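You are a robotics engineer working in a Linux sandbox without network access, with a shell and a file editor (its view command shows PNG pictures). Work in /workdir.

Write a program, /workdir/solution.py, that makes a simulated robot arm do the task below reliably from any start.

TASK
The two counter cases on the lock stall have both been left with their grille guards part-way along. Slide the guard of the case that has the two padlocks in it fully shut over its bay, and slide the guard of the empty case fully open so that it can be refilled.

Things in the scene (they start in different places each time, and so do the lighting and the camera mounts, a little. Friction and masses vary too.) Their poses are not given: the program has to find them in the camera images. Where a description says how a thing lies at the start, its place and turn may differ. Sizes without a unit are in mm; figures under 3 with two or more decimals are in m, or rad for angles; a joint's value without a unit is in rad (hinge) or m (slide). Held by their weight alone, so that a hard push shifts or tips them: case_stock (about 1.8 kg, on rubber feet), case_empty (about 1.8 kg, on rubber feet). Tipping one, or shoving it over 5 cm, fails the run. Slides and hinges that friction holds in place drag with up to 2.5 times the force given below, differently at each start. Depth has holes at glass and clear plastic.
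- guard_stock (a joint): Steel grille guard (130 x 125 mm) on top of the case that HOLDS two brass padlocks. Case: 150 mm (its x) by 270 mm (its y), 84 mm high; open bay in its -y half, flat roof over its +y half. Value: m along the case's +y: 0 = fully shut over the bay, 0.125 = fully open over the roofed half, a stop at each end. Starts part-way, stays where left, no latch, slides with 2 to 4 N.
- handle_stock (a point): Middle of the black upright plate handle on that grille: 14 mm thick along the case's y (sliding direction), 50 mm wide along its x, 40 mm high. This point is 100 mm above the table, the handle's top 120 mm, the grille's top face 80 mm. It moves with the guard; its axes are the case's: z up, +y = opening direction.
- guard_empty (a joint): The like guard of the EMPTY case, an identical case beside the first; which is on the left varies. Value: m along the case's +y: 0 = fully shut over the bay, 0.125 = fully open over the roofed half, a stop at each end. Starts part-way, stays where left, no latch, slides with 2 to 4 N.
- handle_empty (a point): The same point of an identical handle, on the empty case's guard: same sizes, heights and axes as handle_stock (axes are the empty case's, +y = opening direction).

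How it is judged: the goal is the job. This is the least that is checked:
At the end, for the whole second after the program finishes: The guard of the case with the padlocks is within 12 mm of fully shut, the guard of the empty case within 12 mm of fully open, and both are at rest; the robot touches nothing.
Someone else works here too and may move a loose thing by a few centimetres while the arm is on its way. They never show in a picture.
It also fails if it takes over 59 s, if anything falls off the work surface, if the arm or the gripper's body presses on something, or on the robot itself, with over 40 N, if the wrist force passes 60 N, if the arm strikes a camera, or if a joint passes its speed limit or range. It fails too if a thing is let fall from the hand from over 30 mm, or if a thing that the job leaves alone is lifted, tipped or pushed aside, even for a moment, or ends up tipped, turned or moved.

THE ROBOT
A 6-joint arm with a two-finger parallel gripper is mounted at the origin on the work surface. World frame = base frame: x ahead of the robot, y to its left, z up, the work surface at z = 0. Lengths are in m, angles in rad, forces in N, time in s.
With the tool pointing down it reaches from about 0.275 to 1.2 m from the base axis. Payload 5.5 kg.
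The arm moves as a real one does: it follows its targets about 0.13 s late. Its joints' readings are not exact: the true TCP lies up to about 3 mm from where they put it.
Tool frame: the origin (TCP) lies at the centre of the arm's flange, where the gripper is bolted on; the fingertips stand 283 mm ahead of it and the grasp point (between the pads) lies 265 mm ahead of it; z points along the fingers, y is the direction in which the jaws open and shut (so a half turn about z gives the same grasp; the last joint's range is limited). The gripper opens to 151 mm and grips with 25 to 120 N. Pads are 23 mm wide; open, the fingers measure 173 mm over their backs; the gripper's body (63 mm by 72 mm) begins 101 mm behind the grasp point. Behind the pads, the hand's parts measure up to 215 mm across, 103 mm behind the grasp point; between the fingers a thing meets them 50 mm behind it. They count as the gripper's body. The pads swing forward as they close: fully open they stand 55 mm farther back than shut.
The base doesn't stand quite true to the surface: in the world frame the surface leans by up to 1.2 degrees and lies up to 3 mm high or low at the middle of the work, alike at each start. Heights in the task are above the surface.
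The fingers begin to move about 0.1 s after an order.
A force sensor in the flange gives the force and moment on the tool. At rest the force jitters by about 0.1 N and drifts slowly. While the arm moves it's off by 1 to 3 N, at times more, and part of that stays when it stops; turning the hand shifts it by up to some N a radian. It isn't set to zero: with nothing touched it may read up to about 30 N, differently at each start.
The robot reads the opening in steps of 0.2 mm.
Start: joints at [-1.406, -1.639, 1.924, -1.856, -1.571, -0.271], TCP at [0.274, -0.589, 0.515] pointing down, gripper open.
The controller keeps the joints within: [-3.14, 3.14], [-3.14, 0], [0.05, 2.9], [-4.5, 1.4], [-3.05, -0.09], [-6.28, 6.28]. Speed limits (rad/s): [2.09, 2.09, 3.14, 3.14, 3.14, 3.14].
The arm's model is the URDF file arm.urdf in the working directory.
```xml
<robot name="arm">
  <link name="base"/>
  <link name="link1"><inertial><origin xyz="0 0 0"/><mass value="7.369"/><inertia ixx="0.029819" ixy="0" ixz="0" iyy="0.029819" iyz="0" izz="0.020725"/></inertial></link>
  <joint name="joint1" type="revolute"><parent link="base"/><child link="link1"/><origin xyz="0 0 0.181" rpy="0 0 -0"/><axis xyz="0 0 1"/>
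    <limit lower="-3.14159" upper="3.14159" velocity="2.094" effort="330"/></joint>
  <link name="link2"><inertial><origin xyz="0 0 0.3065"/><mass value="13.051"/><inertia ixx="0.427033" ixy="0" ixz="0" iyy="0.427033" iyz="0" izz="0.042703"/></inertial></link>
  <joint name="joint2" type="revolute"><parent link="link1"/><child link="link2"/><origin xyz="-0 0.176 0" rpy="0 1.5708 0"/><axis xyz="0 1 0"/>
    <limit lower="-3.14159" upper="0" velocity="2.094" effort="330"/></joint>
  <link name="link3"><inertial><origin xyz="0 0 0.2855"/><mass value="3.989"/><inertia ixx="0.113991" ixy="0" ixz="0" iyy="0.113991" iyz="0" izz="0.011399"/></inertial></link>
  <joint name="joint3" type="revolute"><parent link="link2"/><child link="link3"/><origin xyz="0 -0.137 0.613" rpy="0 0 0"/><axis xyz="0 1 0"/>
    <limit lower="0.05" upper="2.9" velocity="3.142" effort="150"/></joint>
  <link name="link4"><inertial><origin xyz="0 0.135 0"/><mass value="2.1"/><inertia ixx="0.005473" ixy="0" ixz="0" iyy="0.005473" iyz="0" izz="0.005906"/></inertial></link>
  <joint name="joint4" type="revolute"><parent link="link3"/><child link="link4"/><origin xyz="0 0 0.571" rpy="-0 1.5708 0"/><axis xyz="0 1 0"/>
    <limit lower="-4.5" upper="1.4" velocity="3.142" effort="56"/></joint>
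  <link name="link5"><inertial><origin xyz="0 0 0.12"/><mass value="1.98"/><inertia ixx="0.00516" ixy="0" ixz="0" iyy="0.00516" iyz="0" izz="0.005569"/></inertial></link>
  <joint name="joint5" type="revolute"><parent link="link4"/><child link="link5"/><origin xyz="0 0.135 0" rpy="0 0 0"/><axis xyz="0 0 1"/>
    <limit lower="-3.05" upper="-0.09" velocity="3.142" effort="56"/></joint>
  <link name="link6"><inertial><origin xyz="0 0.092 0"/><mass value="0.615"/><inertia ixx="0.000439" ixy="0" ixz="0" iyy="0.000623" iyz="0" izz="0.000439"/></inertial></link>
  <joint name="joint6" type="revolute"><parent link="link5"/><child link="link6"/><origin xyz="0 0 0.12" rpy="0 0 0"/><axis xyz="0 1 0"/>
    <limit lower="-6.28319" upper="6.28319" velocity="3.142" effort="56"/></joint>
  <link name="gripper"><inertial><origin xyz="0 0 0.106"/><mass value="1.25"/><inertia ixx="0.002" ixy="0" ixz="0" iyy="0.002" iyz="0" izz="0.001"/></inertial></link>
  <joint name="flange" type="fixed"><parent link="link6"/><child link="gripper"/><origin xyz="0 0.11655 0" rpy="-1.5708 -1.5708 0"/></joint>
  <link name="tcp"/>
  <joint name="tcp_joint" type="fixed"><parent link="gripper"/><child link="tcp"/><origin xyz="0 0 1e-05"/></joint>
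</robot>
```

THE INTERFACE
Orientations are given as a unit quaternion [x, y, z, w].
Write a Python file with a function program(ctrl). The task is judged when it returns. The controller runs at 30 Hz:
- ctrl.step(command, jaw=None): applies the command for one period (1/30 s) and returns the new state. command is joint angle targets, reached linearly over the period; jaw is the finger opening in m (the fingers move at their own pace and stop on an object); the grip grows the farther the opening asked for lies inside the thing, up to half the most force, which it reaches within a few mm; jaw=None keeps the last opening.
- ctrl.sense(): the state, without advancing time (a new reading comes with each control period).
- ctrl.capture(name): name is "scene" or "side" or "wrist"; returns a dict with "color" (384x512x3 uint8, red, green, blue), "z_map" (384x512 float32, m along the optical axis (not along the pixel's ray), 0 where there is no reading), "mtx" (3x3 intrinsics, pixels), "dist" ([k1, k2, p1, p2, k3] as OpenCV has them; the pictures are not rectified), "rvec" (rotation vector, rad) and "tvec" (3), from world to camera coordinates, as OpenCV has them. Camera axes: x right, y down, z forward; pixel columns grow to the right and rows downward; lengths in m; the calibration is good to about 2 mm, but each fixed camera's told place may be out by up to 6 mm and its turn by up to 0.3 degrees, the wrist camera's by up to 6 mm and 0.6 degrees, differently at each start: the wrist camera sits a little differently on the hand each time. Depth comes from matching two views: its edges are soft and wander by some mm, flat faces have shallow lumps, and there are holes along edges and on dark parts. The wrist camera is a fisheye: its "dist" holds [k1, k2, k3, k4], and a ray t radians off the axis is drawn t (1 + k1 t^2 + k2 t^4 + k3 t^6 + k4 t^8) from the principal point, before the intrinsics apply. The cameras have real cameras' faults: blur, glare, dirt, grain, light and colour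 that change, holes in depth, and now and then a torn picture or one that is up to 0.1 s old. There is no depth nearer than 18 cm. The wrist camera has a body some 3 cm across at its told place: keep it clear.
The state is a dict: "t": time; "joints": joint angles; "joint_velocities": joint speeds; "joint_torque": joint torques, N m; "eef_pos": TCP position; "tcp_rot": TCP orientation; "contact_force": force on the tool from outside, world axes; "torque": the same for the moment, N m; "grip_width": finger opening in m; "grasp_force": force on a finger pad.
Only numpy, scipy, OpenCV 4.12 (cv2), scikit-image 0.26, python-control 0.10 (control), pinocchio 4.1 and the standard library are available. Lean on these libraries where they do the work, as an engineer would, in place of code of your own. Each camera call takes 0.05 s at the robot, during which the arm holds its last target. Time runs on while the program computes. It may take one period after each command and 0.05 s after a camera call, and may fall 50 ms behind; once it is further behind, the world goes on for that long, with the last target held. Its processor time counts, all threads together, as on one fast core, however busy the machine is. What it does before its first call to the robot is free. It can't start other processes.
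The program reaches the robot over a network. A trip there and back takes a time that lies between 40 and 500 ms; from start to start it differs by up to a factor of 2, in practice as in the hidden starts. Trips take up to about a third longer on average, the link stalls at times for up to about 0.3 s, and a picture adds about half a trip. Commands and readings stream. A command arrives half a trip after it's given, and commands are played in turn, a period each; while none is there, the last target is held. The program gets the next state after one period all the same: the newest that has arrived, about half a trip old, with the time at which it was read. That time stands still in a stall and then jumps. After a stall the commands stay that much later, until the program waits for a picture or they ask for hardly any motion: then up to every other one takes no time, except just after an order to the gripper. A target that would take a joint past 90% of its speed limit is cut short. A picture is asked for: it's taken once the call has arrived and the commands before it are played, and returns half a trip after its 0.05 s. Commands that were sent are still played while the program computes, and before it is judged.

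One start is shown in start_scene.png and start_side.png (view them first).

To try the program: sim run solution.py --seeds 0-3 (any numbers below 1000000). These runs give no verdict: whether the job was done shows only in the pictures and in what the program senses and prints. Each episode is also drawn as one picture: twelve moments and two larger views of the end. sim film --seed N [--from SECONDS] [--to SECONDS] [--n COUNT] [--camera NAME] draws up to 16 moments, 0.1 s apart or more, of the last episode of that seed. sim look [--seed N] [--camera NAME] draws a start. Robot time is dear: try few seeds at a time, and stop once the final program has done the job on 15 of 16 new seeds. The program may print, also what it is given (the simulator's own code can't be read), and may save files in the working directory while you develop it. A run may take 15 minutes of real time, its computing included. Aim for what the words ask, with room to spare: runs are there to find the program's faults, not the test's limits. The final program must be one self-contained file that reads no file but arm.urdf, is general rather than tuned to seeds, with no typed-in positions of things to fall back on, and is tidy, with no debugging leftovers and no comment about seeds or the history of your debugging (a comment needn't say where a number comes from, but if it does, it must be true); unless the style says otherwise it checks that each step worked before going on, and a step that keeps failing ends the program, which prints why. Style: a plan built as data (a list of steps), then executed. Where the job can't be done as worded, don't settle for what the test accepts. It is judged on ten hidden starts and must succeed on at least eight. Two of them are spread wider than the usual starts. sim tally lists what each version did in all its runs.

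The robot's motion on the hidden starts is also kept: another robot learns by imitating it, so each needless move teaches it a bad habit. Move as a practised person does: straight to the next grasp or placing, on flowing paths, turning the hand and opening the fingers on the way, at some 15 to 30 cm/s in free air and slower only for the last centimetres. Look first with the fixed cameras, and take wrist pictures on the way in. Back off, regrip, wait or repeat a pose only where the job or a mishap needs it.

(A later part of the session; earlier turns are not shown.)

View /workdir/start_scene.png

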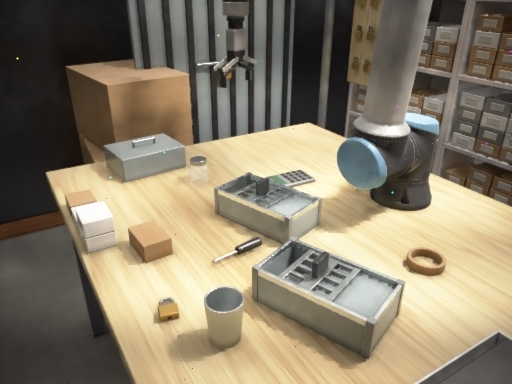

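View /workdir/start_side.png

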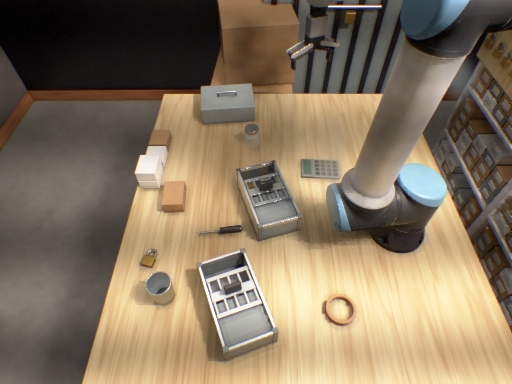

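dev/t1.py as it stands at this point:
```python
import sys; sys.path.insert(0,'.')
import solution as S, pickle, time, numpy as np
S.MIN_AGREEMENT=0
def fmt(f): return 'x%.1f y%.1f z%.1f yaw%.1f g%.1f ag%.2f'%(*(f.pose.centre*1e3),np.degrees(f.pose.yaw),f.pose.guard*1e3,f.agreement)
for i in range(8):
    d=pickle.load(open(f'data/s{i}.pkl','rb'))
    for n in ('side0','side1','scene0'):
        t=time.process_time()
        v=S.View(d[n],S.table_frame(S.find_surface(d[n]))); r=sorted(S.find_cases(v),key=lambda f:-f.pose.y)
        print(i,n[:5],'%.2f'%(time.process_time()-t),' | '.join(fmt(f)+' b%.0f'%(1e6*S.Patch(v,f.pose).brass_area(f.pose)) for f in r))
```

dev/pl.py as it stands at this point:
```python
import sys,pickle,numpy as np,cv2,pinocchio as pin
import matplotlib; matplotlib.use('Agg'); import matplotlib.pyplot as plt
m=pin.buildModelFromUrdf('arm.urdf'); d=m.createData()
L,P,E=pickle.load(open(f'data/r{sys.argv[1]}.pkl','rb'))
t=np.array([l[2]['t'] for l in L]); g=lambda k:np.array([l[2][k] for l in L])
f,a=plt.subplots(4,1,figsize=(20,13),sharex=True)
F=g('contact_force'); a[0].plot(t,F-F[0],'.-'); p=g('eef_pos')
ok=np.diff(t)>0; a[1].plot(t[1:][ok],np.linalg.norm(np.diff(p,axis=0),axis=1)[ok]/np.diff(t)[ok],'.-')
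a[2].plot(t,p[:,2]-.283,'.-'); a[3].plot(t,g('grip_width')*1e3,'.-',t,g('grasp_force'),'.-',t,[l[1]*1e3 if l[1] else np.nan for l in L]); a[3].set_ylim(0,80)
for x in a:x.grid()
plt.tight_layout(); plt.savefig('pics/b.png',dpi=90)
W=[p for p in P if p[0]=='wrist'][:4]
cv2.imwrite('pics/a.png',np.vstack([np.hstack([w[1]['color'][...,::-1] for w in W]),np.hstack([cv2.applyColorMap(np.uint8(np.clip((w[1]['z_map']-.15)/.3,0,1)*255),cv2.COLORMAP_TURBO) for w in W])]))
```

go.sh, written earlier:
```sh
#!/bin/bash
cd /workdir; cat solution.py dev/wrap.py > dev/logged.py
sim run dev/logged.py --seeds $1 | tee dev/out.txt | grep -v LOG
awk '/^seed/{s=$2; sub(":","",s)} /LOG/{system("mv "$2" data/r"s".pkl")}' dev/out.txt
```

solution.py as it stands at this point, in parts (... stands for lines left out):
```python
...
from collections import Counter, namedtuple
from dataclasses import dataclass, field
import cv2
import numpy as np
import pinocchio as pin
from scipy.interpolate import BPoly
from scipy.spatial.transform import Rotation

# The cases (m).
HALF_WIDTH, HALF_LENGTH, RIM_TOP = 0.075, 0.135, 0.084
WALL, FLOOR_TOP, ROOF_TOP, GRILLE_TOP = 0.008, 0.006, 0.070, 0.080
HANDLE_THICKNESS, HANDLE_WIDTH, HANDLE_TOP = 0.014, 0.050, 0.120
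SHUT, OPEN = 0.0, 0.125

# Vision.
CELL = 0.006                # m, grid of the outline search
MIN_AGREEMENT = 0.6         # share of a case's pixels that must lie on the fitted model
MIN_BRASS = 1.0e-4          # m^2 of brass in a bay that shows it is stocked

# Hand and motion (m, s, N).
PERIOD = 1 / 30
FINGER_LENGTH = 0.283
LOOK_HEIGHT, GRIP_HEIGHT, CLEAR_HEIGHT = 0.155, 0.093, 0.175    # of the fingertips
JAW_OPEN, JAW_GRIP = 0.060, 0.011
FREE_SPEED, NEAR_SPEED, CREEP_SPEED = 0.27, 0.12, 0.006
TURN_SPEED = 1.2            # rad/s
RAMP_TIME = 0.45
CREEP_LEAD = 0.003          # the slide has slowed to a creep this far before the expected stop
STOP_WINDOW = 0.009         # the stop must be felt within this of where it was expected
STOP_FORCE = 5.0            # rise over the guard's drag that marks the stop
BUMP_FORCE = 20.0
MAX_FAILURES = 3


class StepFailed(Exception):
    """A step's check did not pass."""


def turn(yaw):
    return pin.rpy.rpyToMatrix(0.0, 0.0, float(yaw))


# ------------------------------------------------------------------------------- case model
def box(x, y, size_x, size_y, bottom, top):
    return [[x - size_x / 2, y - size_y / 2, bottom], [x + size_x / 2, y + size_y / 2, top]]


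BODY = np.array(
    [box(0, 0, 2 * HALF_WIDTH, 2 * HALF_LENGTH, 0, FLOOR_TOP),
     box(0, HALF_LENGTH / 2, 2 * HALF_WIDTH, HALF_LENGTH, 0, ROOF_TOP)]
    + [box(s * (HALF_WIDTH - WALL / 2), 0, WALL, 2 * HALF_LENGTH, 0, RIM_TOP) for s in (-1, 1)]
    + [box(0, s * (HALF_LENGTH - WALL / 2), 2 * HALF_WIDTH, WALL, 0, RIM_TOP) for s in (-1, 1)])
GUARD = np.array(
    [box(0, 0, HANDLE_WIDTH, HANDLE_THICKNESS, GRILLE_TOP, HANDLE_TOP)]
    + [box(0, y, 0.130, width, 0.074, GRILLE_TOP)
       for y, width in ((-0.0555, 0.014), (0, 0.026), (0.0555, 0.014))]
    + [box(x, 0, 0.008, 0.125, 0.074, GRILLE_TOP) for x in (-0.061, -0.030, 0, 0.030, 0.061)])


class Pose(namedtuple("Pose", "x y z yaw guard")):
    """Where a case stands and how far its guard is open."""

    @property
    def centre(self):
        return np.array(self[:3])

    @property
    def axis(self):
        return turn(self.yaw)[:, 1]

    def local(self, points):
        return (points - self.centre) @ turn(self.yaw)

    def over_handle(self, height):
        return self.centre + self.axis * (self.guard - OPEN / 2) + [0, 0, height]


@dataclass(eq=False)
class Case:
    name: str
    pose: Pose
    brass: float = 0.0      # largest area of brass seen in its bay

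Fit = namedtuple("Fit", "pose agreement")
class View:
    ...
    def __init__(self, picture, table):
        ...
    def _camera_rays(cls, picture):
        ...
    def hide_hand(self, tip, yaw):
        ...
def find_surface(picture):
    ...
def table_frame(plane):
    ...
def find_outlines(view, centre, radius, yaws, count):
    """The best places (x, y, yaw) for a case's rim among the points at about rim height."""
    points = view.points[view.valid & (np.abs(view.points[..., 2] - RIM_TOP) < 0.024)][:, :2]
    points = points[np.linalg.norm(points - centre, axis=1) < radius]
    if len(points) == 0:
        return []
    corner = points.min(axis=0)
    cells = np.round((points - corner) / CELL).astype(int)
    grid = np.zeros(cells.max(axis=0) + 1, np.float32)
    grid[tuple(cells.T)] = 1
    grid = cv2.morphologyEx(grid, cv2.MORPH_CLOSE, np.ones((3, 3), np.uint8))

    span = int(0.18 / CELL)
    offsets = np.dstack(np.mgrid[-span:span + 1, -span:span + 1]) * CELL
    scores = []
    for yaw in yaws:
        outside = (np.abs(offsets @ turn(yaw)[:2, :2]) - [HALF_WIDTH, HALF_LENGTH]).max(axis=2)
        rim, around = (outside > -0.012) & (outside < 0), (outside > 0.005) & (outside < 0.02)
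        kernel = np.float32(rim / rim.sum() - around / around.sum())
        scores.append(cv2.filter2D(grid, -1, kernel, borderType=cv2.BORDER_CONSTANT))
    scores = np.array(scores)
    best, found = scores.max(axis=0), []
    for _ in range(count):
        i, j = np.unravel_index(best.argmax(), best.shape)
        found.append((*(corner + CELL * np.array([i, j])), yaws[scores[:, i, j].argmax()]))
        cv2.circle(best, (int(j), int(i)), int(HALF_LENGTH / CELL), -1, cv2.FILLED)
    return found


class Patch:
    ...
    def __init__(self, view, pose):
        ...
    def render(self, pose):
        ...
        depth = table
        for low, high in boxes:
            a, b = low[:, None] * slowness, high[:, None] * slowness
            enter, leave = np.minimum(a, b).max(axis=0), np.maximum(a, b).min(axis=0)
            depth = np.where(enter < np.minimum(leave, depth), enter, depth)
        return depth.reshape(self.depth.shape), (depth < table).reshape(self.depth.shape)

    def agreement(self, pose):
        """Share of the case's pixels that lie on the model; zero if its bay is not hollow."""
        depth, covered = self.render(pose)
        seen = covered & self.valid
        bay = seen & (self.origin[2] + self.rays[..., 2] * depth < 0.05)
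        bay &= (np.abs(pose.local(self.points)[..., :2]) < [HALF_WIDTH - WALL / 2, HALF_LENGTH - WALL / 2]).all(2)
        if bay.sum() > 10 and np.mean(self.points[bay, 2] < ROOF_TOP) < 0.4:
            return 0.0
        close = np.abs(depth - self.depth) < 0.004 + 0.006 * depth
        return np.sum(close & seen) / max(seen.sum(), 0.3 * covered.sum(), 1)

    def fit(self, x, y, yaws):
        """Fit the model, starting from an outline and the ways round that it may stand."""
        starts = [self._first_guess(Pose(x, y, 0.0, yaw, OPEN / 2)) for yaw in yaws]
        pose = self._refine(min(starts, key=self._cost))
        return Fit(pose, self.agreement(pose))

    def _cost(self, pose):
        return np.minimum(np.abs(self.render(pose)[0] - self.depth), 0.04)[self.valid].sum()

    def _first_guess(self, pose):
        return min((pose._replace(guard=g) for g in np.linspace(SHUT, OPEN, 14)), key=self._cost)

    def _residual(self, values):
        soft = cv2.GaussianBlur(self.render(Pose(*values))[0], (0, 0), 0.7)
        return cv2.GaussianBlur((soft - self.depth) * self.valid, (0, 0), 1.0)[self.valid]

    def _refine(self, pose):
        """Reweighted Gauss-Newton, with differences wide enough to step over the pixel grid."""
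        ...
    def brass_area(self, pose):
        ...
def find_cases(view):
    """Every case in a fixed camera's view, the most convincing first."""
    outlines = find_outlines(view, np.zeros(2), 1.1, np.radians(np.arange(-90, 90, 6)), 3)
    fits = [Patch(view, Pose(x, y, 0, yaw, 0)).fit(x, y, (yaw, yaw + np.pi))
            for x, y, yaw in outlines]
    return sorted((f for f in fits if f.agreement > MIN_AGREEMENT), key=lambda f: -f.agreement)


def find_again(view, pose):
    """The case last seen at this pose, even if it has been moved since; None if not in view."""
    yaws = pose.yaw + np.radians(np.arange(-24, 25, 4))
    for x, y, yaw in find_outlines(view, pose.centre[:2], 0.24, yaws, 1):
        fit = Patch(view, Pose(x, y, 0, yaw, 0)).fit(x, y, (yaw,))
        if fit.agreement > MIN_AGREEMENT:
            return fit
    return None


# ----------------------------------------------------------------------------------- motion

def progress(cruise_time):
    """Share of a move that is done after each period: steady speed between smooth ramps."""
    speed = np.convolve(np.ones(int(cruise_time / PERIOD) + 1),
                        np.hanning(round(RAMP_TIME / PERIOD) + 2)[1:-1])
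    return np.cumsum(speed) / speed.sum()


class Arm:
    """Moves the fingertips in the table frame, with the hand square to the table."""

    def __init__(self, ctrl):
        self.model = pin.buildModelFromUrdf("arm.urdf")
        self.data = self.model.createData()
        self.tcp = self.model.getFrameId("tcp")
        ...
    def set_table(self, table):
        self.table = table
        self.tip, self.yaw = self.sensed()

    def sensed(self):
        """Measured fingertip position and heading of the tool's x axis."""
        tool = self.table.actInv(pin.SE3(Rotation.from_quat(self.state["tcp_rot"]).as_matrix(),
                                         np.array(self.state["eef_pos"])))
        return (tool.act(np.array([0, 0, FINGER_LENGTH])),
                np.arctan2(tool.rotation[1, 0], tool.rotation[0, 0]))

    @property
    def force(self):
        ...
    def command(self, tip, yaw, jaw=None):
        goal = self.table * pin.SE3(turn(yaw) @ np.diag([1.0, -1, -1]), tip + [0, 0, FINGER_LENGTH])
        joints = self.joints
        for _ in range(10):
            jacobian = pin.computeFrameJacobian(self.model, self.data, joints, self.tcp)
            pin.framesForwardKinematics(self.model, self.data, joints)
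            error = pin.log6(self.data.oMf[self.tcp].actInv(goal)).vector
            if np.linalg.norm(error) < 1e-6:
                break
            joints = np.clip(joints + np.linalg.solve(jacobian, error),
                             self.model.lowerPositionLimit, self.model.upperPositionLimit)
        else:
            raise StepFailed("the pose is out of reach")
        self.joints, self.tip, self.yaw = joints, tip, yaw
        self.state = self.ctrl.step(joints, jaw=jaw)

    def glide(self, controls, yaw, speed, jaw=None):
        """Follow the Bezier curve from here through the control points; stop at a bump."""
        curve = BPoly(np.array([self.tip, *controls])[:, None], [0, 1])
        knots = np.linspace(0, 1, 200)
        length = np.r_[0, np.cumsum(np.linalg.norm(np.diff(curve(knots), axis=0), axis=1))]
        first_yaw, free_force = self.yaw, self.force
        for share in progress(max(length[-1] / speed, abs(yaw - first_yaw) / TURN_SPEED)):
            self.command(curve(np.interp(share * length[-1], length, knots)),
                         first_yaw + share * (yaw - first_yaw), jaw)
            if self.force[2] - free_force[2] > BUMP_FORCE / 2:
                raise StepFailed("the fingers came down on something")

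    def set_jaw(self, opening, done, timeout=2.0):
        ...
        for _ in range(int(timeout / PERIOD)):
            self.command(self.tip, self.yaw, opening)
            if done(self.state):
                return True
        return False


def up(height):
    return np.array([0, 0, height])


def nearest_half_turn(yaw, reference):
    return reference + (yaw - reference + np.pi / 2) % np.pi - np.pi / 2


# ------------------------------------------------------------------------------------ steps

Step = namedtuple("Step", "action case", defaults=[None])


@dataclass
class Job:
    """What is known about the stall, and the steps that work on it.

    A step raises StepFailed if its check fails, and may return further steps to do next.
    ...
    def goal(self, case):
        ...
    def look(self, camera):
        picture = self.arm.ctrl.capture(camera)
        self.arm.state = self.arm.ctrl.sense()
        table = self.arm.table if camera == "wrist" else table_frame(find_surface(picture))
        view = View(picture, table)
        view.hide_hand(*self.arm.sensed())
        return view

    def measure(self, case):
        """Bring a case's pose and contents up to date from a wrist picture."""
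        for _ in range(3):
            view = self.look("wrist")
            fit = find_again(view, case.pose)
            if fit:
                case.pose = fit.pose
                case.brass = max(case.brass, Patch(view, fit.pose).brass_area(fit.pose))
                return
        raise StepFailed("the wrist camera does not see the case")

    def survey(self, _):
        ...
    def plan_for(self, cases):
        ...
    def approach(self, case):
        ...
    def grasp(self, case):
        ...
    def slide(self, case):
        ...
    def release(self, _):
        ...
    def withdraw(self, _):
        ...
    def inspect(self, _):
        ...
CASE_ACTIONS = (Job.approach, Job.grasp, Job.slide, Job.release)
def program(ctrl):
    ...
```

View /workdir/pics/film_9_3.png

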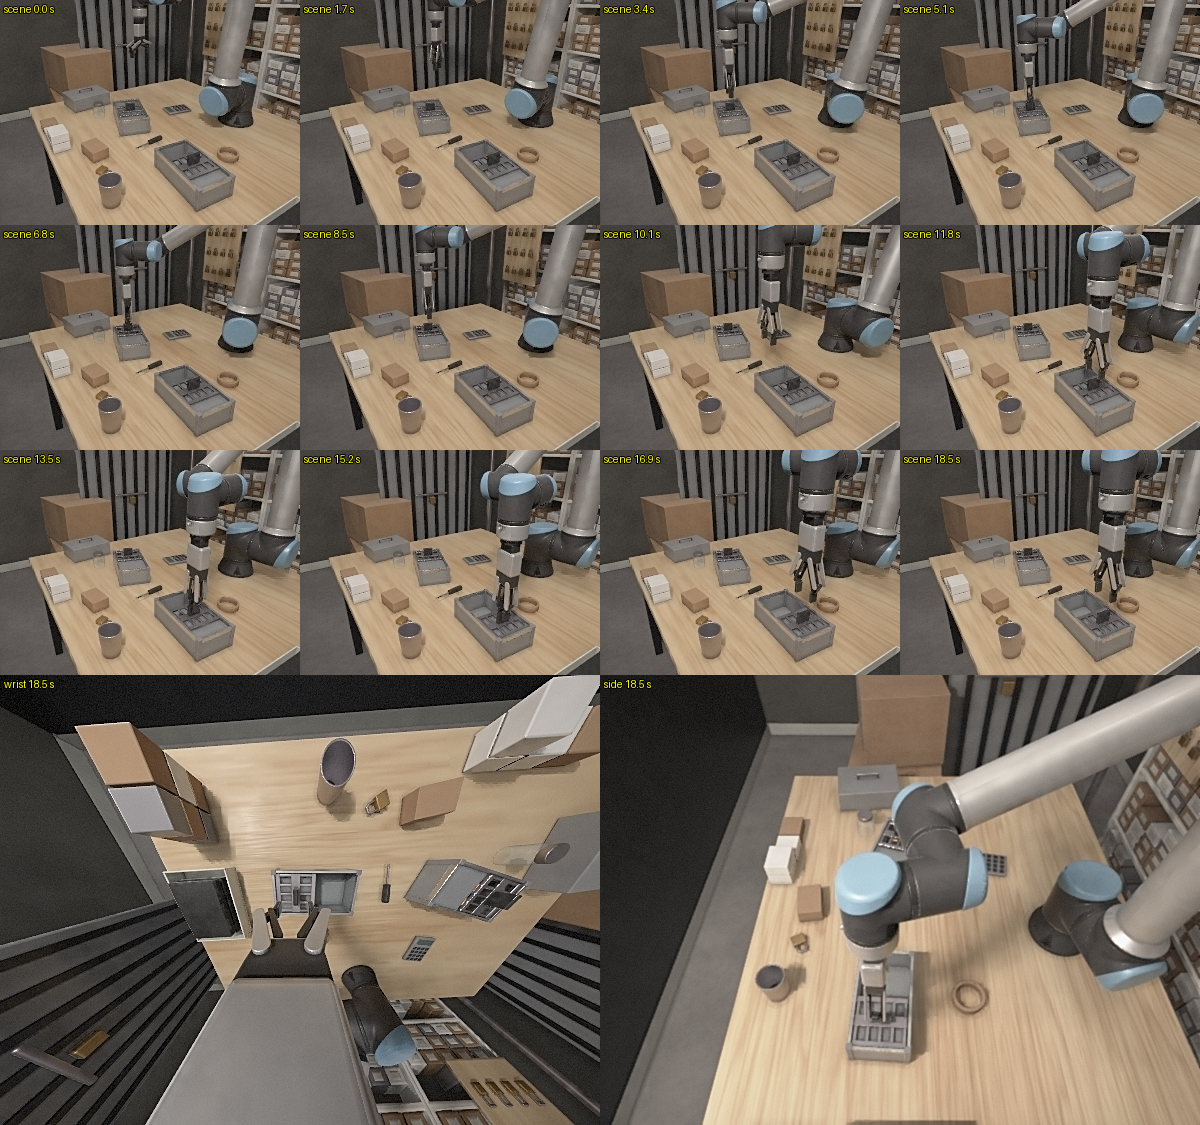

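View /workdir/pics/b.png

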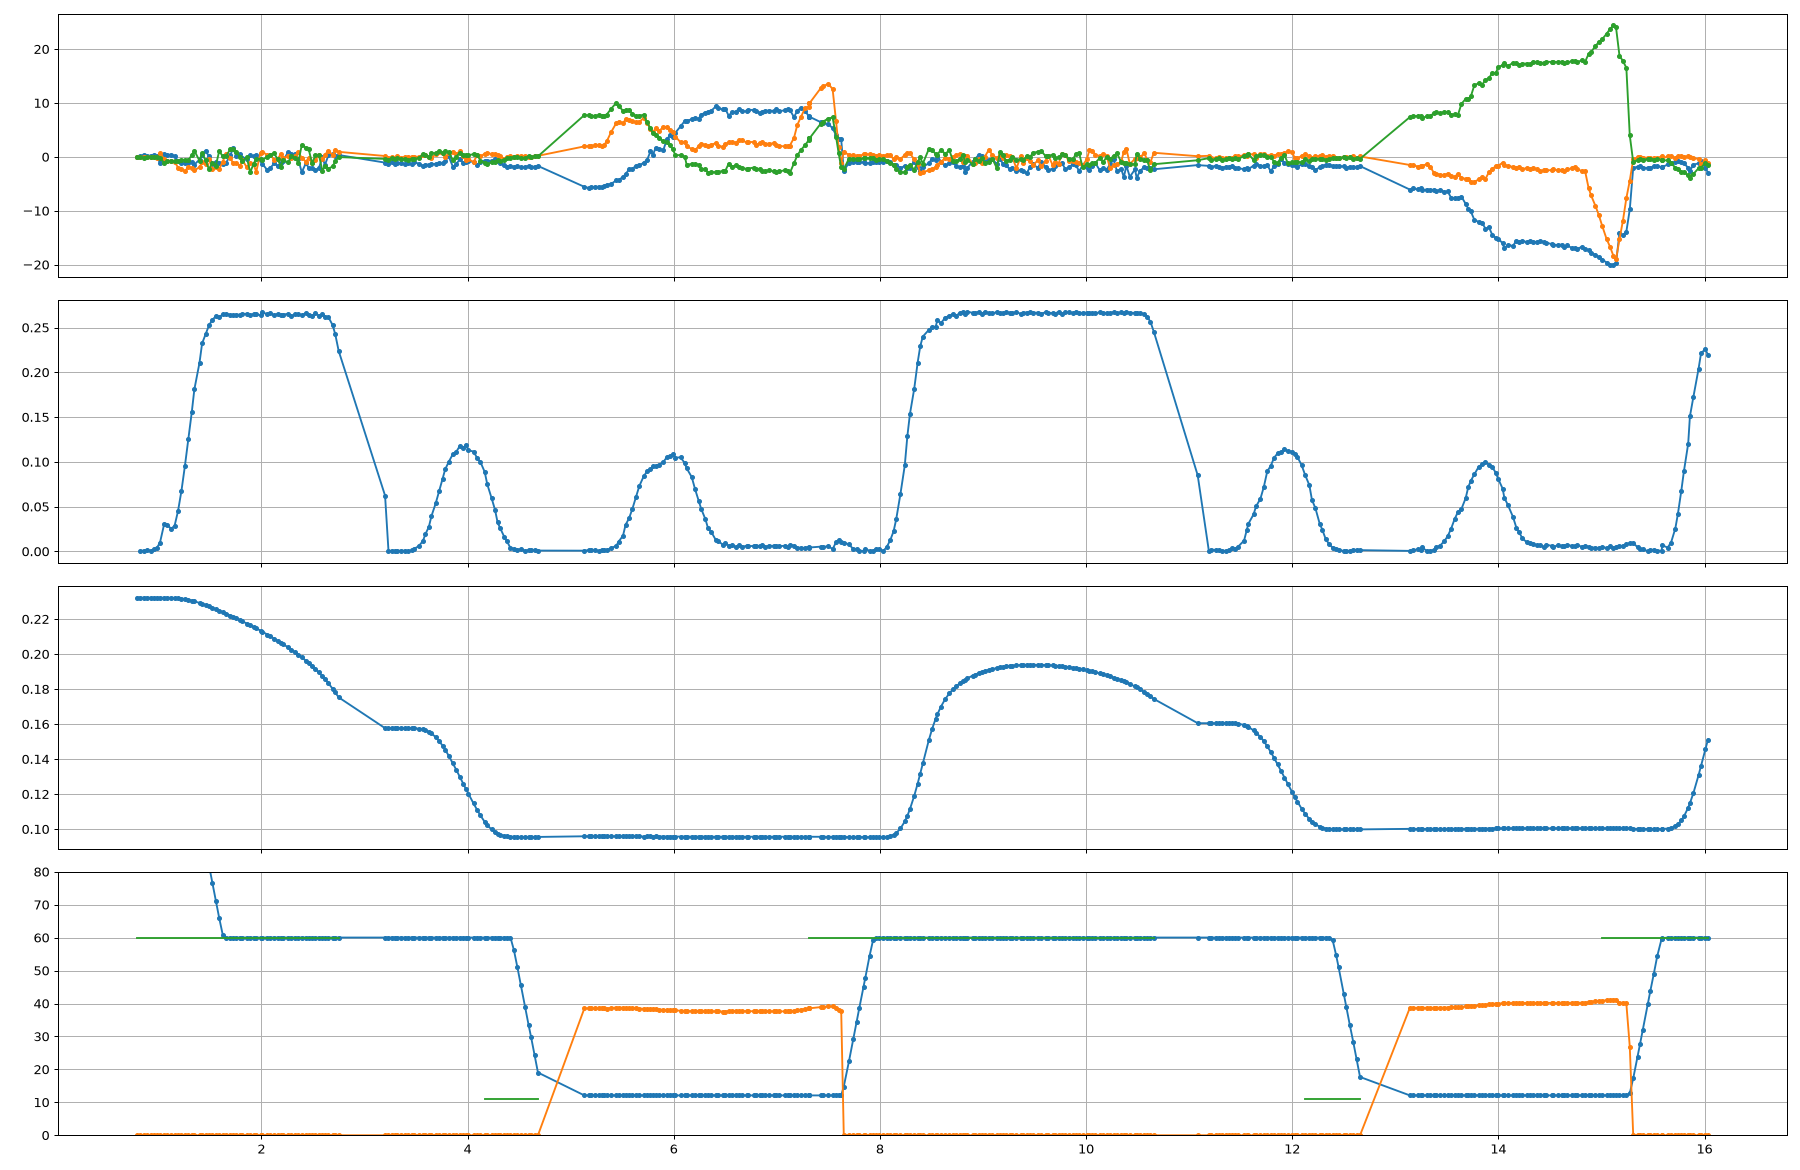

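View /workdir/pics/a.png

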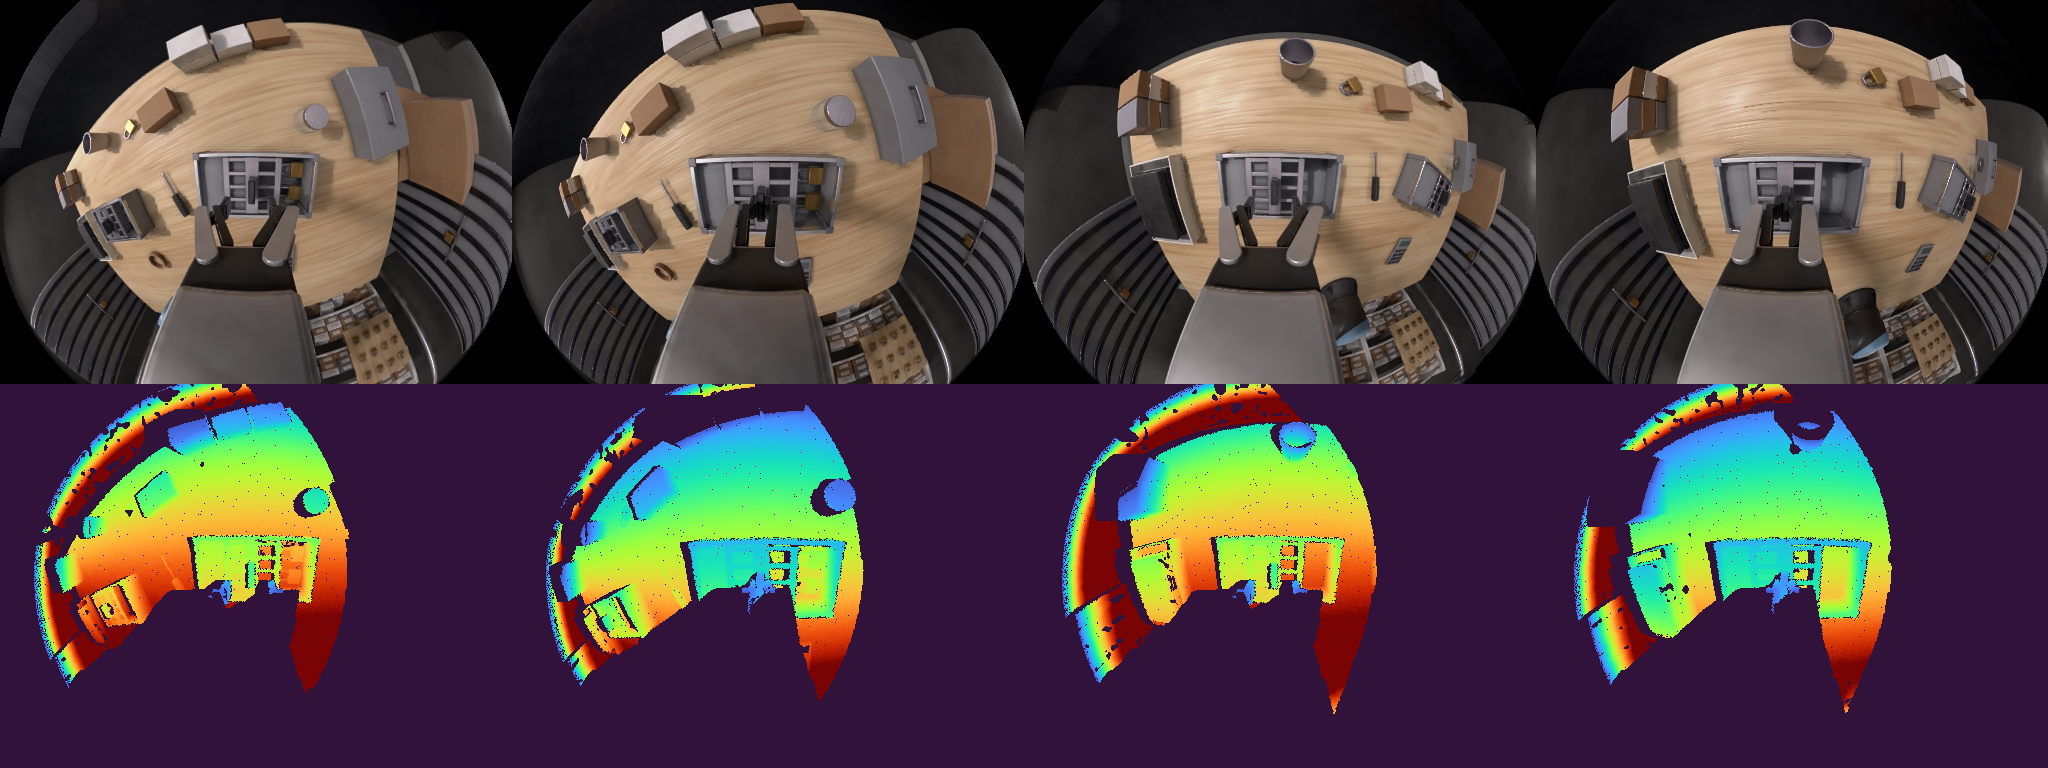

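```bash
cd /workdir; python - <<'E'
s=open('solution.py').read()
def rep(a,b):
    global s
    assert s.count(a)==1,a
    s=s.replace(a,b)
a=s.index('    def agreement(self'); b=s.index('    def fit(self')
s=s[:a]+'''    def agreement(self, pose):
        """Share of the case's pixels that lie on the model; zero if there is no handle."""
        depth, covered = self.render(pose)
        seen = covered & self.valid
        close = np.abs(depth - self.depth) < 0.004 + 0.006 * depth
        handle = seen & (self.origin[2] + self.rays[..., 2] * depth > pose.z + HANDLE_TOP - 0.012)
        if handle.sum() > 5 and np.median(self.points[handle, 2]) < pose.z + HANDLE_TOP - 0.02:
            return 0.0
        return np.sum(close & seen) / max(seen.sum(), 0.3 * covered.sum(), 1)

'''+s[b:]
rep('''    def fit(self, x, y, yaws):
        """Fit the model, starting from an outline and the ways round that it may stand."""
        starts = [self._first_guess(Pose(x, y, 0.0, yaw, OPEN / 2)) for yaw in yaws]
''','''    def fit(self, outline):
        """Fit the model, starting from the way round and the guard's place that suit best."""
        starts = [outline._replace(yaw=outline.yaw + flip, guard=guard)
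                  for flip in (0, np.pi) for guard in np.linspace(SHUT, OPEN, 14)]
''')
rep('''    def _first_guess(self, pose):
        return min((pose._replace(guard=g) for g in np.linspace(SHUT, OPEN, 14)), key=self._cost)

''','')
rep('"""The best places (x, y, yaw) for a case\'s rim among','"""The best poses for a case\'s rim among')
rep('''        found.append((*(corner + CELL * np.array([i, j])), yaws[scores[:, i, j].argmax()]))
''','''        if best[i, j] < MIN_OUTLINE:
            break
        x, y = corner + CELL * np.array([i, j])
        found.append(Pose(x, y, 0.0, yaws[scores[:, i, j].argmax()], OPEN / 2))
''')
rep('''    fits = [Patch(view, Pose(x, y, 0, yaw, 0)).fit(x, y, (yaw, yaw + np.pi))
            for x, y, yaw in outlines]
''','''    fits = [Patch(view, outline).fit(outline) for outline in outlines]
''')
rep('''    for x, y, yaw in find_outlines(view, pose.centre[:2], 0.24, yaws, 1):
        fit = Patch(view, Pose(x, y, 0, yaw, 0)).fit(x, y, (yaw,))
        if fit.agreement > MIN_AGREEMENT:
''','''    for outline in find_outlines(view, pose.centre[:2], 0.24, yaws, 2):
        fit = Patch(view, outline).fit(outline)
        if fit.agreement > MIN_AGREEMENT and fit.pose.overlaps(pose):
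''')
rep('''    def over_handle(self''','''    def overlaps(self, other):
        return np.linalg.norm(self.centre - other.centre) < HALF_LENGTH

    def over_handle(self''')
rep('''        return self.centre + self.axis * (self.guard - OPEN / 2) + [0, 0, height]
''','''        """The point at this height above the mean of the surveyed and the fitted surface."""
        return [self.x, self.y, self.z / 2 + height] + self.axis * (self.guard - OPEN / 2)
''')
rep('''    brass: float = 0.0      # largest area of brass seen in its bay
''','''    brass_from_afar: float                              # area of brass seen in its bay
    brass_from_near: list = field(default_factory=list)
    stopped_at: float = None                            # the end at which its stop was felt

    @property
    def brass(self):
        return np.median(self.brass_from_near or [self.brass_from_afar])
''')
rep('''MIN_AGREEMENT = 0.6 ''','''MIN_OUTLINE = 0.15          # least score of an outline that is worth a model fit
MIN_AGREEMENT = 0.6 ''')
a=s.index('LOOK_HEIGHT, GRIP'); b=s.index('class StepFailed')
s=s[:a]+'''LOOK_HEIGHT, GRIP_HEIGHT, CLEAR_HEIGHT = 0.160, 0.095, 0.175    # of the fingertips
LOOK_SETBACK = 0.015        # keeps the hand out of the wrist camera's view of the case
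JAW_OPEN = 0.060
JAW_GRIP = 0.013            # a light hold, so the pads slip rather than load the case sideways
FREE_SPEED, NEAR_SPEED, CREEP_SPEED = 0.27, 0.14, 0.005
TURN_SPEED = 1.2            # rad/s
RAMP_TIME = 0.45
CREEP_LEAD = 0.0015         # the slide has slowed to a creep this far before the expected stop
STOP_WINDOW = 0.007         # the stop must be felt within this of where it was expected
STOP_FORCE = 4.0            # rise over the guard's drag that marks the stop
MAX_DRAG, JAM_FORCE, BUMP_FORCE = 10.0, 25.0, 12.0
MAX_FAILURES = 3


'''+s[b:]
rep('''        self.tip, self.yaw = self.sensed()

    def sensed(self):
        """Measured fingertip position and heading of the tool's x axis."""
        tool = self.table.actInv(pin.SE3(Rotation.from_quat(self.state["tcp_rot"]).as_matrix(),
                                         np.array(self.state["eef_pos"])))
''','''        self.tip, self.yaw = self.sensed()
        self.lean = pin.log3(self._tool().rotation @ pointing_down(self.yaw).T)

    def _tool(self):
        rotation = Rotation.from_quat(self.state["tcp_rot"]).as_matrix()
        return self.table.actInv(pin.SE3(rotation, np.array(self.state["eef_pos"])))

    def sensed(self):
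        """Measured fingertip position and heading of the tool's x axis."""
        tool = self._tool()
''')
rep('''        goal = self.table * pin.SE3(turn(yaw) @ np.diag([1.0, -1, -1]), tip + [0, 0, FINGER_LENGTH])
''','''        rotation = pin.exp3(self.lean) @ pointing_down(yaw)
        goal = self.table * pin.SE3(rotation, tip - FINGER_LENGTH * rotation[:, 2])
''')
rep('''        first_yaw, free_force = self.yaw, self.force
''','''        first_yaw, first_lean, free_force = self.yaw, self.lean, self.force
''')
rep('''            self.command(curve(np''','''            self.lean = (1 - share) * first_lean
            self.command(curve(np''')
helpers='''def up(height):
    return np.array([0, 0, height])


def nearest_half_turn(yaw, reference):
    return reference + (yaw - reference + np.pi / 2) % np.pi - np.pi / 2


'''
rep(helpers,'')
rep('def progress(',helpers+'''def pointing_down(yaw):
    return turn(yaw) @ np.diag([1.0, -1.0, -1.0])


def progress(''')
s=s[:s.index('    def measure(self')]+'''    def measure(self, case, cameras=("wrist",) * 3):
        """Bring a case's pose and contents up to date from the first picture that shows it."""
        for camera in cameras:
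            view = self.look(camera)
            fit = find_again(view, case.pose)
            if fit:
                case.pose = fit.pose
                if camera == "wrist":
                    case.brass_from_near.append(Patch(view, fit.pose).brass_area(fit.pose))
                return
        raise StepFailed("the case is not to be seen")

    def survey(self):
        """Find the surface and both cases with the fixed cameras, and plan the work."""
        pictures = [self.arm.ctrl.capture(name) for name in ("side", "scene")]
        planes = [find_surface(picture) for picture in pictures]
        self.arm.set_table(table_frame(np.mean(planes, axis=0)))
        found = []
        for picture, plane in zip(pictures, planes):
            view = View(picture, table_frame(plane))
            view.hide_hand(*self.arm.sensed())
            for pose, _ in find_cases(view):
                if not any(pose.overlaps(other) for other, _ in found):
                    found.append((pose, Patch(view, pose).brass_area(pose)))
                if len(found) == 2:
                    right, left = sorted(found, key=lambda item: item[0].y)
                    self.cases = [Case("right case", *right), Case("left case", *left)]
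                    return make_plan(self.cases, self.arm.tip)
        raise StepFailed(f"found {len(found)} of the 2 cases")

    def approach(self, case):
        """Sweep to just over the handle, the wrist camera away from the base, and look."""
        arm = self.arm
        middle = np.mean([c.pose.centre for c in self.cases], axis=0)
        yaw = nearest_half_turn(case.pose.yaw, np.arctan2(middle[1], middle[0]))
        target = case.pose.over_handle(LOOK_HEIGHT) - LOOK_SETBACK * turn(yaw)[:, 0]
        rise = max(CLEAR_HEIGHT - arm.tip[2], 0)
        lift = [arm.tip + up(rise * share) for share in (0.8, 1.1, 1.4)] if rise else []
        arm.glide([*lift, target + up(0.035), target], yaw, FREE_SPEED, JAW_OPEN)
        self.measure(case, ("wrist", "wrist", "scene", "side"))

    def grasp(self, case):
        """Lower the fingers round the handle, close them and check the hold."""
        arm = self.arm
        target = case.pose.over_handle(GRIP_HEIGHT)
        above = [target + up(height) for height in (0.048, 0.03)]
        arm.glide([*above, target], nearest_half_turn(case.pose.yaw, arm.yaw), NEAR_SPEED)
        self.free_force = arm.force
        # The fingers finish closing while the call for the picture is on its way.
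        if not arm.set_jaw(JAW_GRIP, lambda s: s["grip_width"] < HANDLE_THICKNESS + 0.012):
            raise StepFailed("the fingers did not close")
        self.measure(case)
        if len({area > MIN_BRASS for area in case.brass_from_near}) > 1:
            self.measure(case)      # the pictures disagree about the padlocks
        offset = case.pose.local(arm.tip) - [0, case.pose.guard - OPEN / 2, GRIP_HEIGHT]
        held = arm.state["grasp_force"] > 1 and arm.state["grip_width"] < HANDLE_THICKNESS + 0.004
        if not held or np.abs(offset).max() > 0.015:
            raise StepFailed("the fingers do not hold the middle of the handle")

    def slide(self, case):
        """Slide the guard to just short of its end, then creep on until the stop is felt."""
        arm, goal = self.arm, self.goal(case)
        sign = 1 if goal == OPEN else -1
        direction, distance = sign * case.pose.axis, sign * (goal - case.pose.guard)
        start, drag = arm.tip, []
        for travel in slide_profile(max(distance, 0)):
            arm.command(start + direction * travel, arm.yaw)
            done = (arm.sensed()[0] - start) @ direction
            resistance = (self.free_force - arm.force) @ direction
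            if done < distance - STOP_WINDOW:
                if resistance > JAM_FORCE:
                    raise StepFailed("the guard jammed before its end")
                if done > 0.005:
                    drag.append(resistance)
            elif resistance > (np.median(drag) if drag else MAX_DRAG) + STOP_FORCE:
                arm.command(start + direction * done, arm.yaw)
                case.stopped_at = goal
                print(f"{case.name}: {END_NAMES[goal]}, stop felt after {done * 1e3:.1f} mm "
                      f"of an expected {distance * 1e3:.1f} mm")
                return
        raise StepFailed("no stop was felt at the end of the slide")

    def release(self, case):
        """Open the fingers until they are off the handle; they open the rest on the way."""
        if not self.arm.set_jaw(JAW_OPEN, lambda s: s["grip_width"] > HANDLE_THICKNESS + 0.002):
            raise StepFailed(f"the fingers did not let go of the {case.name}")

    def withdraw(self):
        """Lift the open hand clear of the cases."""
        arm = self.arm
        if arm.tip[2] < CLEAR_HEIGHT - 0.001:
            arm.glide([np.r_[arm.tip[:2], CLEAR_HEIGHT]], arm.yaw, FREE_SPEED, JAW_OPEN)

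    def inspect(self):
        """Check that each guard was taken to the right end and that no picture says otherwise."""
        if all(self.goal(case) == OPEN for case in self.cases):
            raise StepFailed("no padlocks were seen in either case")
        errors = {case: [] for case in self.cases}
        for camera in ("scene", "wrist", "side"):
            doubtful = [c for c in self.cases if min(errors[c], default=np.inf) > STOP_WINDOW]
            if not doubtful:
                break
            view = self.look(camera)
            for case in doubtful:
                fit = find_again(view, case.pose)
                if fit:
                    case.pose = fit.pose
                    errors[case].append(abs(fit.pose.guard - self.goal(case)))
        for case in self.cases:
            if case.stopped_at != self.goal(case) or min(errors[case], default=0) > STOP_WINDOW:
                raise StepFailed(f"the {case.name} is not {END_NAMES[self.goal(case)]}", case)
            print(f"{case.name}: guard " + (f"seen {min(errors[case]) * 1e3:.1f} mm from its end"
                                            if errors[case] else "hidden from the cameras"))


# ------------------------------------------------------------------------------------- plan

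def steps_for(case):
    return [Step(action, case) for action in (Job.approach, Job.grasp, Job.slide, Job.release)]


def make_plan(cases, tip):
    nearest_first = sorted(cases, key=lambda case: np.linalg.norm(case.pose.centre - tip))
    return ([step for case in nearest_first for step in steps_for(case)]
            + [Step(Job.withdraw), Step(Job.inspect)])


def repair_plan(job, step, failure, rest):
    """The plan to go on with after a step has failed."""
    if step.case:
        others = [later for later in rest if later.case is not step.case]
        return [Step(Job.release, step.case)] + steps_for(step.case) + others
    if failure.case:
        return make_plan([failure.case], job.arm.tip)
    return [step] + rest


def program(ctrl):
    job = Job(Arm(ctrl))
    plan, failures = [Step(Job.survey)], Counter()
    while plan:
        step, *plan = plan
        try:
            plan = (step.run(job) or []) + plan
        except StepFailed as failure:
            print(f"{step} failed: {failure}")
            if MAX_FAILURES in failures.values():
                return
            failures[step] += 1
            if failures[step] < MAX_FAILURES:
                plan = repair_plan(job, step, failure, plan)
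            else:
                print(f"Giving up: {step} failed {MAX_FAILURES} times.")
                plan = [Step(Job.release, step.case), Step(Job.withdraw)] if step.case else []
'''
rep('''Step = namedtuple("Step", "action case", defaults=[None])
''','''class Step(namedtuple("Step", "action case", defaults=[None])):
    """One entry of the plan: a method of Job and the case that it works on, if any."""

    def run(self, job):
        return self.action(job, self.case) if self.case else self.action(job)

    def __str__(self):
        return self.action.__name__ + (f" ({self.case.name})" if self.case else "")
''')
rep('''    """A step's check did not pass."""
''','''    """A step's check did not pass; it may name a case that has to be done again."""

    def __init__(self, reason, case=None):
        super().__init__(reason)
        self.case = case
''')
rep('''SHUT, OPEN = 0.0, 0.125
''','''SHUT, OPEN = 0.0, 0.125
END_NAMES = {SHUT: "shut", OPEN: "open"}
''')
rep('''class Arm:''','''def slide_profile(distance):
    """Travel after each period: a quick move that runs out into a creep past the distance."""
    shares, creep = progress(distance / NEAR_SPEED), CREEP_SPEED * PERIOD
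    quick = max(distance - CREEP_LEAD - creep * len(shares), 0)
    ticks = np.arange((distance + STOP_WINDOW - quick) / creep)
    return quick * np.interp(ticks, np.arange(len(shares)), shares) + creep * (ticks + 1)


class Arm:''')
open('solution.py','w').write(s)
E
OMP_NUM_THREADS=1 python dev/t1.py | grep -o 'ag[0-9.]*' | paste - - - - - -; dev/go.sh 4-7; python dev/pl.py 7
```

View /workdir/pics/b.png

```text
ag0.85	ag0.89	ag0.86	ag0.88	ag0.92	ag0.87
ag0.88	ag0.86	ag0.89	ag0.88	ag0.96	ag0.91
ag0.84	ag0.91	ag0.84	ag0.90	ag0.95	ag0.84
ag0.88	ag0.90	ag0.87	ag0.89	ag0.95	ag0.84
ag0.83	ag0.89	ag0.83	ag0.90	ag0.95	ag0.87
ag0.87	ag0.87	ag0.86	ag0.88	ag0.96	ag0.93
ag0.85	ag0.86	ag0.86	ag0.84	ag0.94	ag0.91
ag0.87	ag0.85	ag0.87	ag0.86	ag0.94	ag0.68
seed 4: ran (17.51 s, 0.53 s of it while the program computed)
  peaks (forces smoothed over 0.04 s; joint_speed as a share of its limit): {'wrist_N': 13.83, 'joint_speed': 0.21}
  printed:
      survey x633.1 y-259.7 z-0.2 yaw-16.6 g51.9 ag0.89 | x566.1 y314.4 z0.2 yaw-4.7 g81.9 ag0.81
         brass 0
         brass 4260
      t3.23 wrist x634.6 y-261.8 z-5.9 yaw-17.6 g52.1 ag0.95 cpu0.10
         brass 0
      t5.39 wrist x634.5 y-261.6 z-6.0 yaw-17.6 g52.1 ag0.95 cpu0.09
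         brass 0
    right case: open, stop felt after 73.2 mm of an expected 72.9 mm
      t10.58 wrist x569.2 y316.7 z-6.4 yaw-5.4 g81.8 ag0.87 cpu0.06
         brass 2935
      t12.36 wrist x569.0 y316.4 z-6.8 yaw-5.3 g82.2 ag0.86 cpu0.14
         brass 2571
    left case: shut, stop felt after 83.8 mm of an expected 82.2 mm
      t15.98 scene x635.6 y-258.3 z0.1 yaw-16.6 g124.5 ag0.90 cpu0.07
      t15.98 scene x565.8 y314.2 z0.1 yaw-4.5 g0.8 ag0.95 cpu0.14
    right case: guard seen 0.5 mm from its end
    left case: guard seen 0.8 mm from its end
seed 5: ran (16.56 s, 0.7 s of it while the program computed)
  peaks (forces smoothed over 0.04 s; joint_speed as a share of its limit): {'wrist_N': 27.28, 'joint_speed': 0.28}
  printed:
      survey x557.2 y316.4 z0.1 yaw-0.7 g71.8 ag0.87 | x415.3 y-144.8 z0.2 yaw5.6 g63.4 ag0.86
         brass 0
         brass 78
      t3.17 wrist x422.1 y-150.6 z-4.4 yaw4.1 g63.9 ag0.87 cpu0.10
         brass 2948
      t4.99 wrist x421.6 y-150.1 z-4.6 yaw4.3 g61.4 ag0.87 cpu0.09
         brass 2786
    right case: shut, stop felt after 62.5 mm of an expected 61.4 mm
      t10.18 wrist x566.4 y313.4 z-4.5 yaw-2.2 g71.4 ag0.94 cpu0.10
         brass 0
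      t12.04 wrist x566.0 y313.4 z-4.8 yaw-2.1 g70.4 ag0.94 cpu0.14
         brass 0
    left case: open, stop felt after 54.9 mm of an expected 54.6 mm
      t15.01 scene x418.0 y-151.0 z-0.1 yaw6.1 g1.3 ag0.91 cpu0.10
      t15.01 scene x561.2 y312.7 z0.0 yaw-0.8 g124.7 ag0.96 cpu0.20
    right case: guard seen 1.3 mm from its end
    left case: guard seen 0.3 mm from its end
seed 6: ran (16.98 s, 0.66 s of it while the program computed)
  peaks (forces smoothed over 0.04 s; joint_speed as a share of its limit): {'wrist_N': 11.66, 'joint_speed': 0.26}
  printed:
      survey x447.8 y151.3 z0.2 yaw-8.2 g53.1 ag0.85 | x525.0 y-249.8 z-0.4 yaw2.0 g77.4 ag0.85
         brass 249
         brass 0
      t3.38 wrist x526.2 y-262.1 z1.4 yaw1.8 g79.1 ag0.95 cpu0.07
         brass 0
      t5.26 wrist x526.2 y-262.1 z1.2 yaw1.7 g78.0 ag0.95 cpu0.12
         brass 0
    right case: open, stop felt after 47.6 mm of an expected 47.0 mm
      t9.80 wrist x450.8 y143.2 z1.9 yaw-8.9 g52.2 ag0.88 cpu0.10
         brass 1624
      t11.69 wrist x450.4 y142.6 z1.6 yaw-8.8 g51.0 ag0.87 cpu0.14
         brass 1596
    left case: shut, stop felt after 52.5 mm of an expected 51.0 mm
      t15.48 scene x530.2 y-260.6 z0.4 yaw3.0 g125.1 ag0.91 cpu0.06
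      t15.48 scene x450.0 y140.3 z0.1 yaw-7.5 g0.5 ag0.92 cpu0.10
    right case: guard seen 0.1 mm from its end
    left case: guard seen 0.5 mm from its end
seed 7: ran (16.26 s, 0.58 s of it while the program computed)
  peaks (forces smoothed over 0.04 s; joint_speed as a share of its limit): {'wrist_N': 16.11, 'joint_speed': 0.29}
  printed:
      survey x515.8 y131.8 z0.4 yaw16.9 g70.0 ag0.87 | x429.1 y-202.5 z0.1 yaw-24.8 g74.9 ag0.86
         brass 0
         brass 797
      t2.96 wrist x430.0 y-207.9 z0.6 yaw-25.8 g76.2 ag0.87 cpu0.07
         brass 2305
      t4.66 wrist x430.1 y-207.8 z0.4 yaw-25.7 g77.2 ag0.86 cpu0.10
         brass 2063
    right case: shut, stop felt after 78.5 mm of an expected 77.2 mm
      t9.43 wrist x516.6 y128.7 z0.6 yaw16.2 g69.9 ag0.95 cpu0.07
         brass 0
      t11.12 wrist x516.7 y129.3 z0.4 yaw16.2 g70.5 ag0.95 cpu0.13
         brass 0
    left case: open, stop felt after 54.5 mm of an expected 54.5 mm
      t14.78 scene x423.0 y-199.8 z0.4 yaw-25.5 g0.7 ag0.67 cpu0.06
      t14.78 scene x510.1 y134.7 z0.1 yaw16.8 g126.3 ag0.95 cpu0.13
    right case: guard seen 0.7 mm from its end
    left case: guard seen 1.3 mm from its end
seed 4 drawn, picture: /workdir/pics/film_13_4.png
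seed 5 drawn, picture: /workdir/pics/film_13_5.png
seed 6 drawn, picture: /workdir/pics/film_13_6.png
seed 7 drawn, picture: /workdir/pics/film_13_7.png
4 run
```

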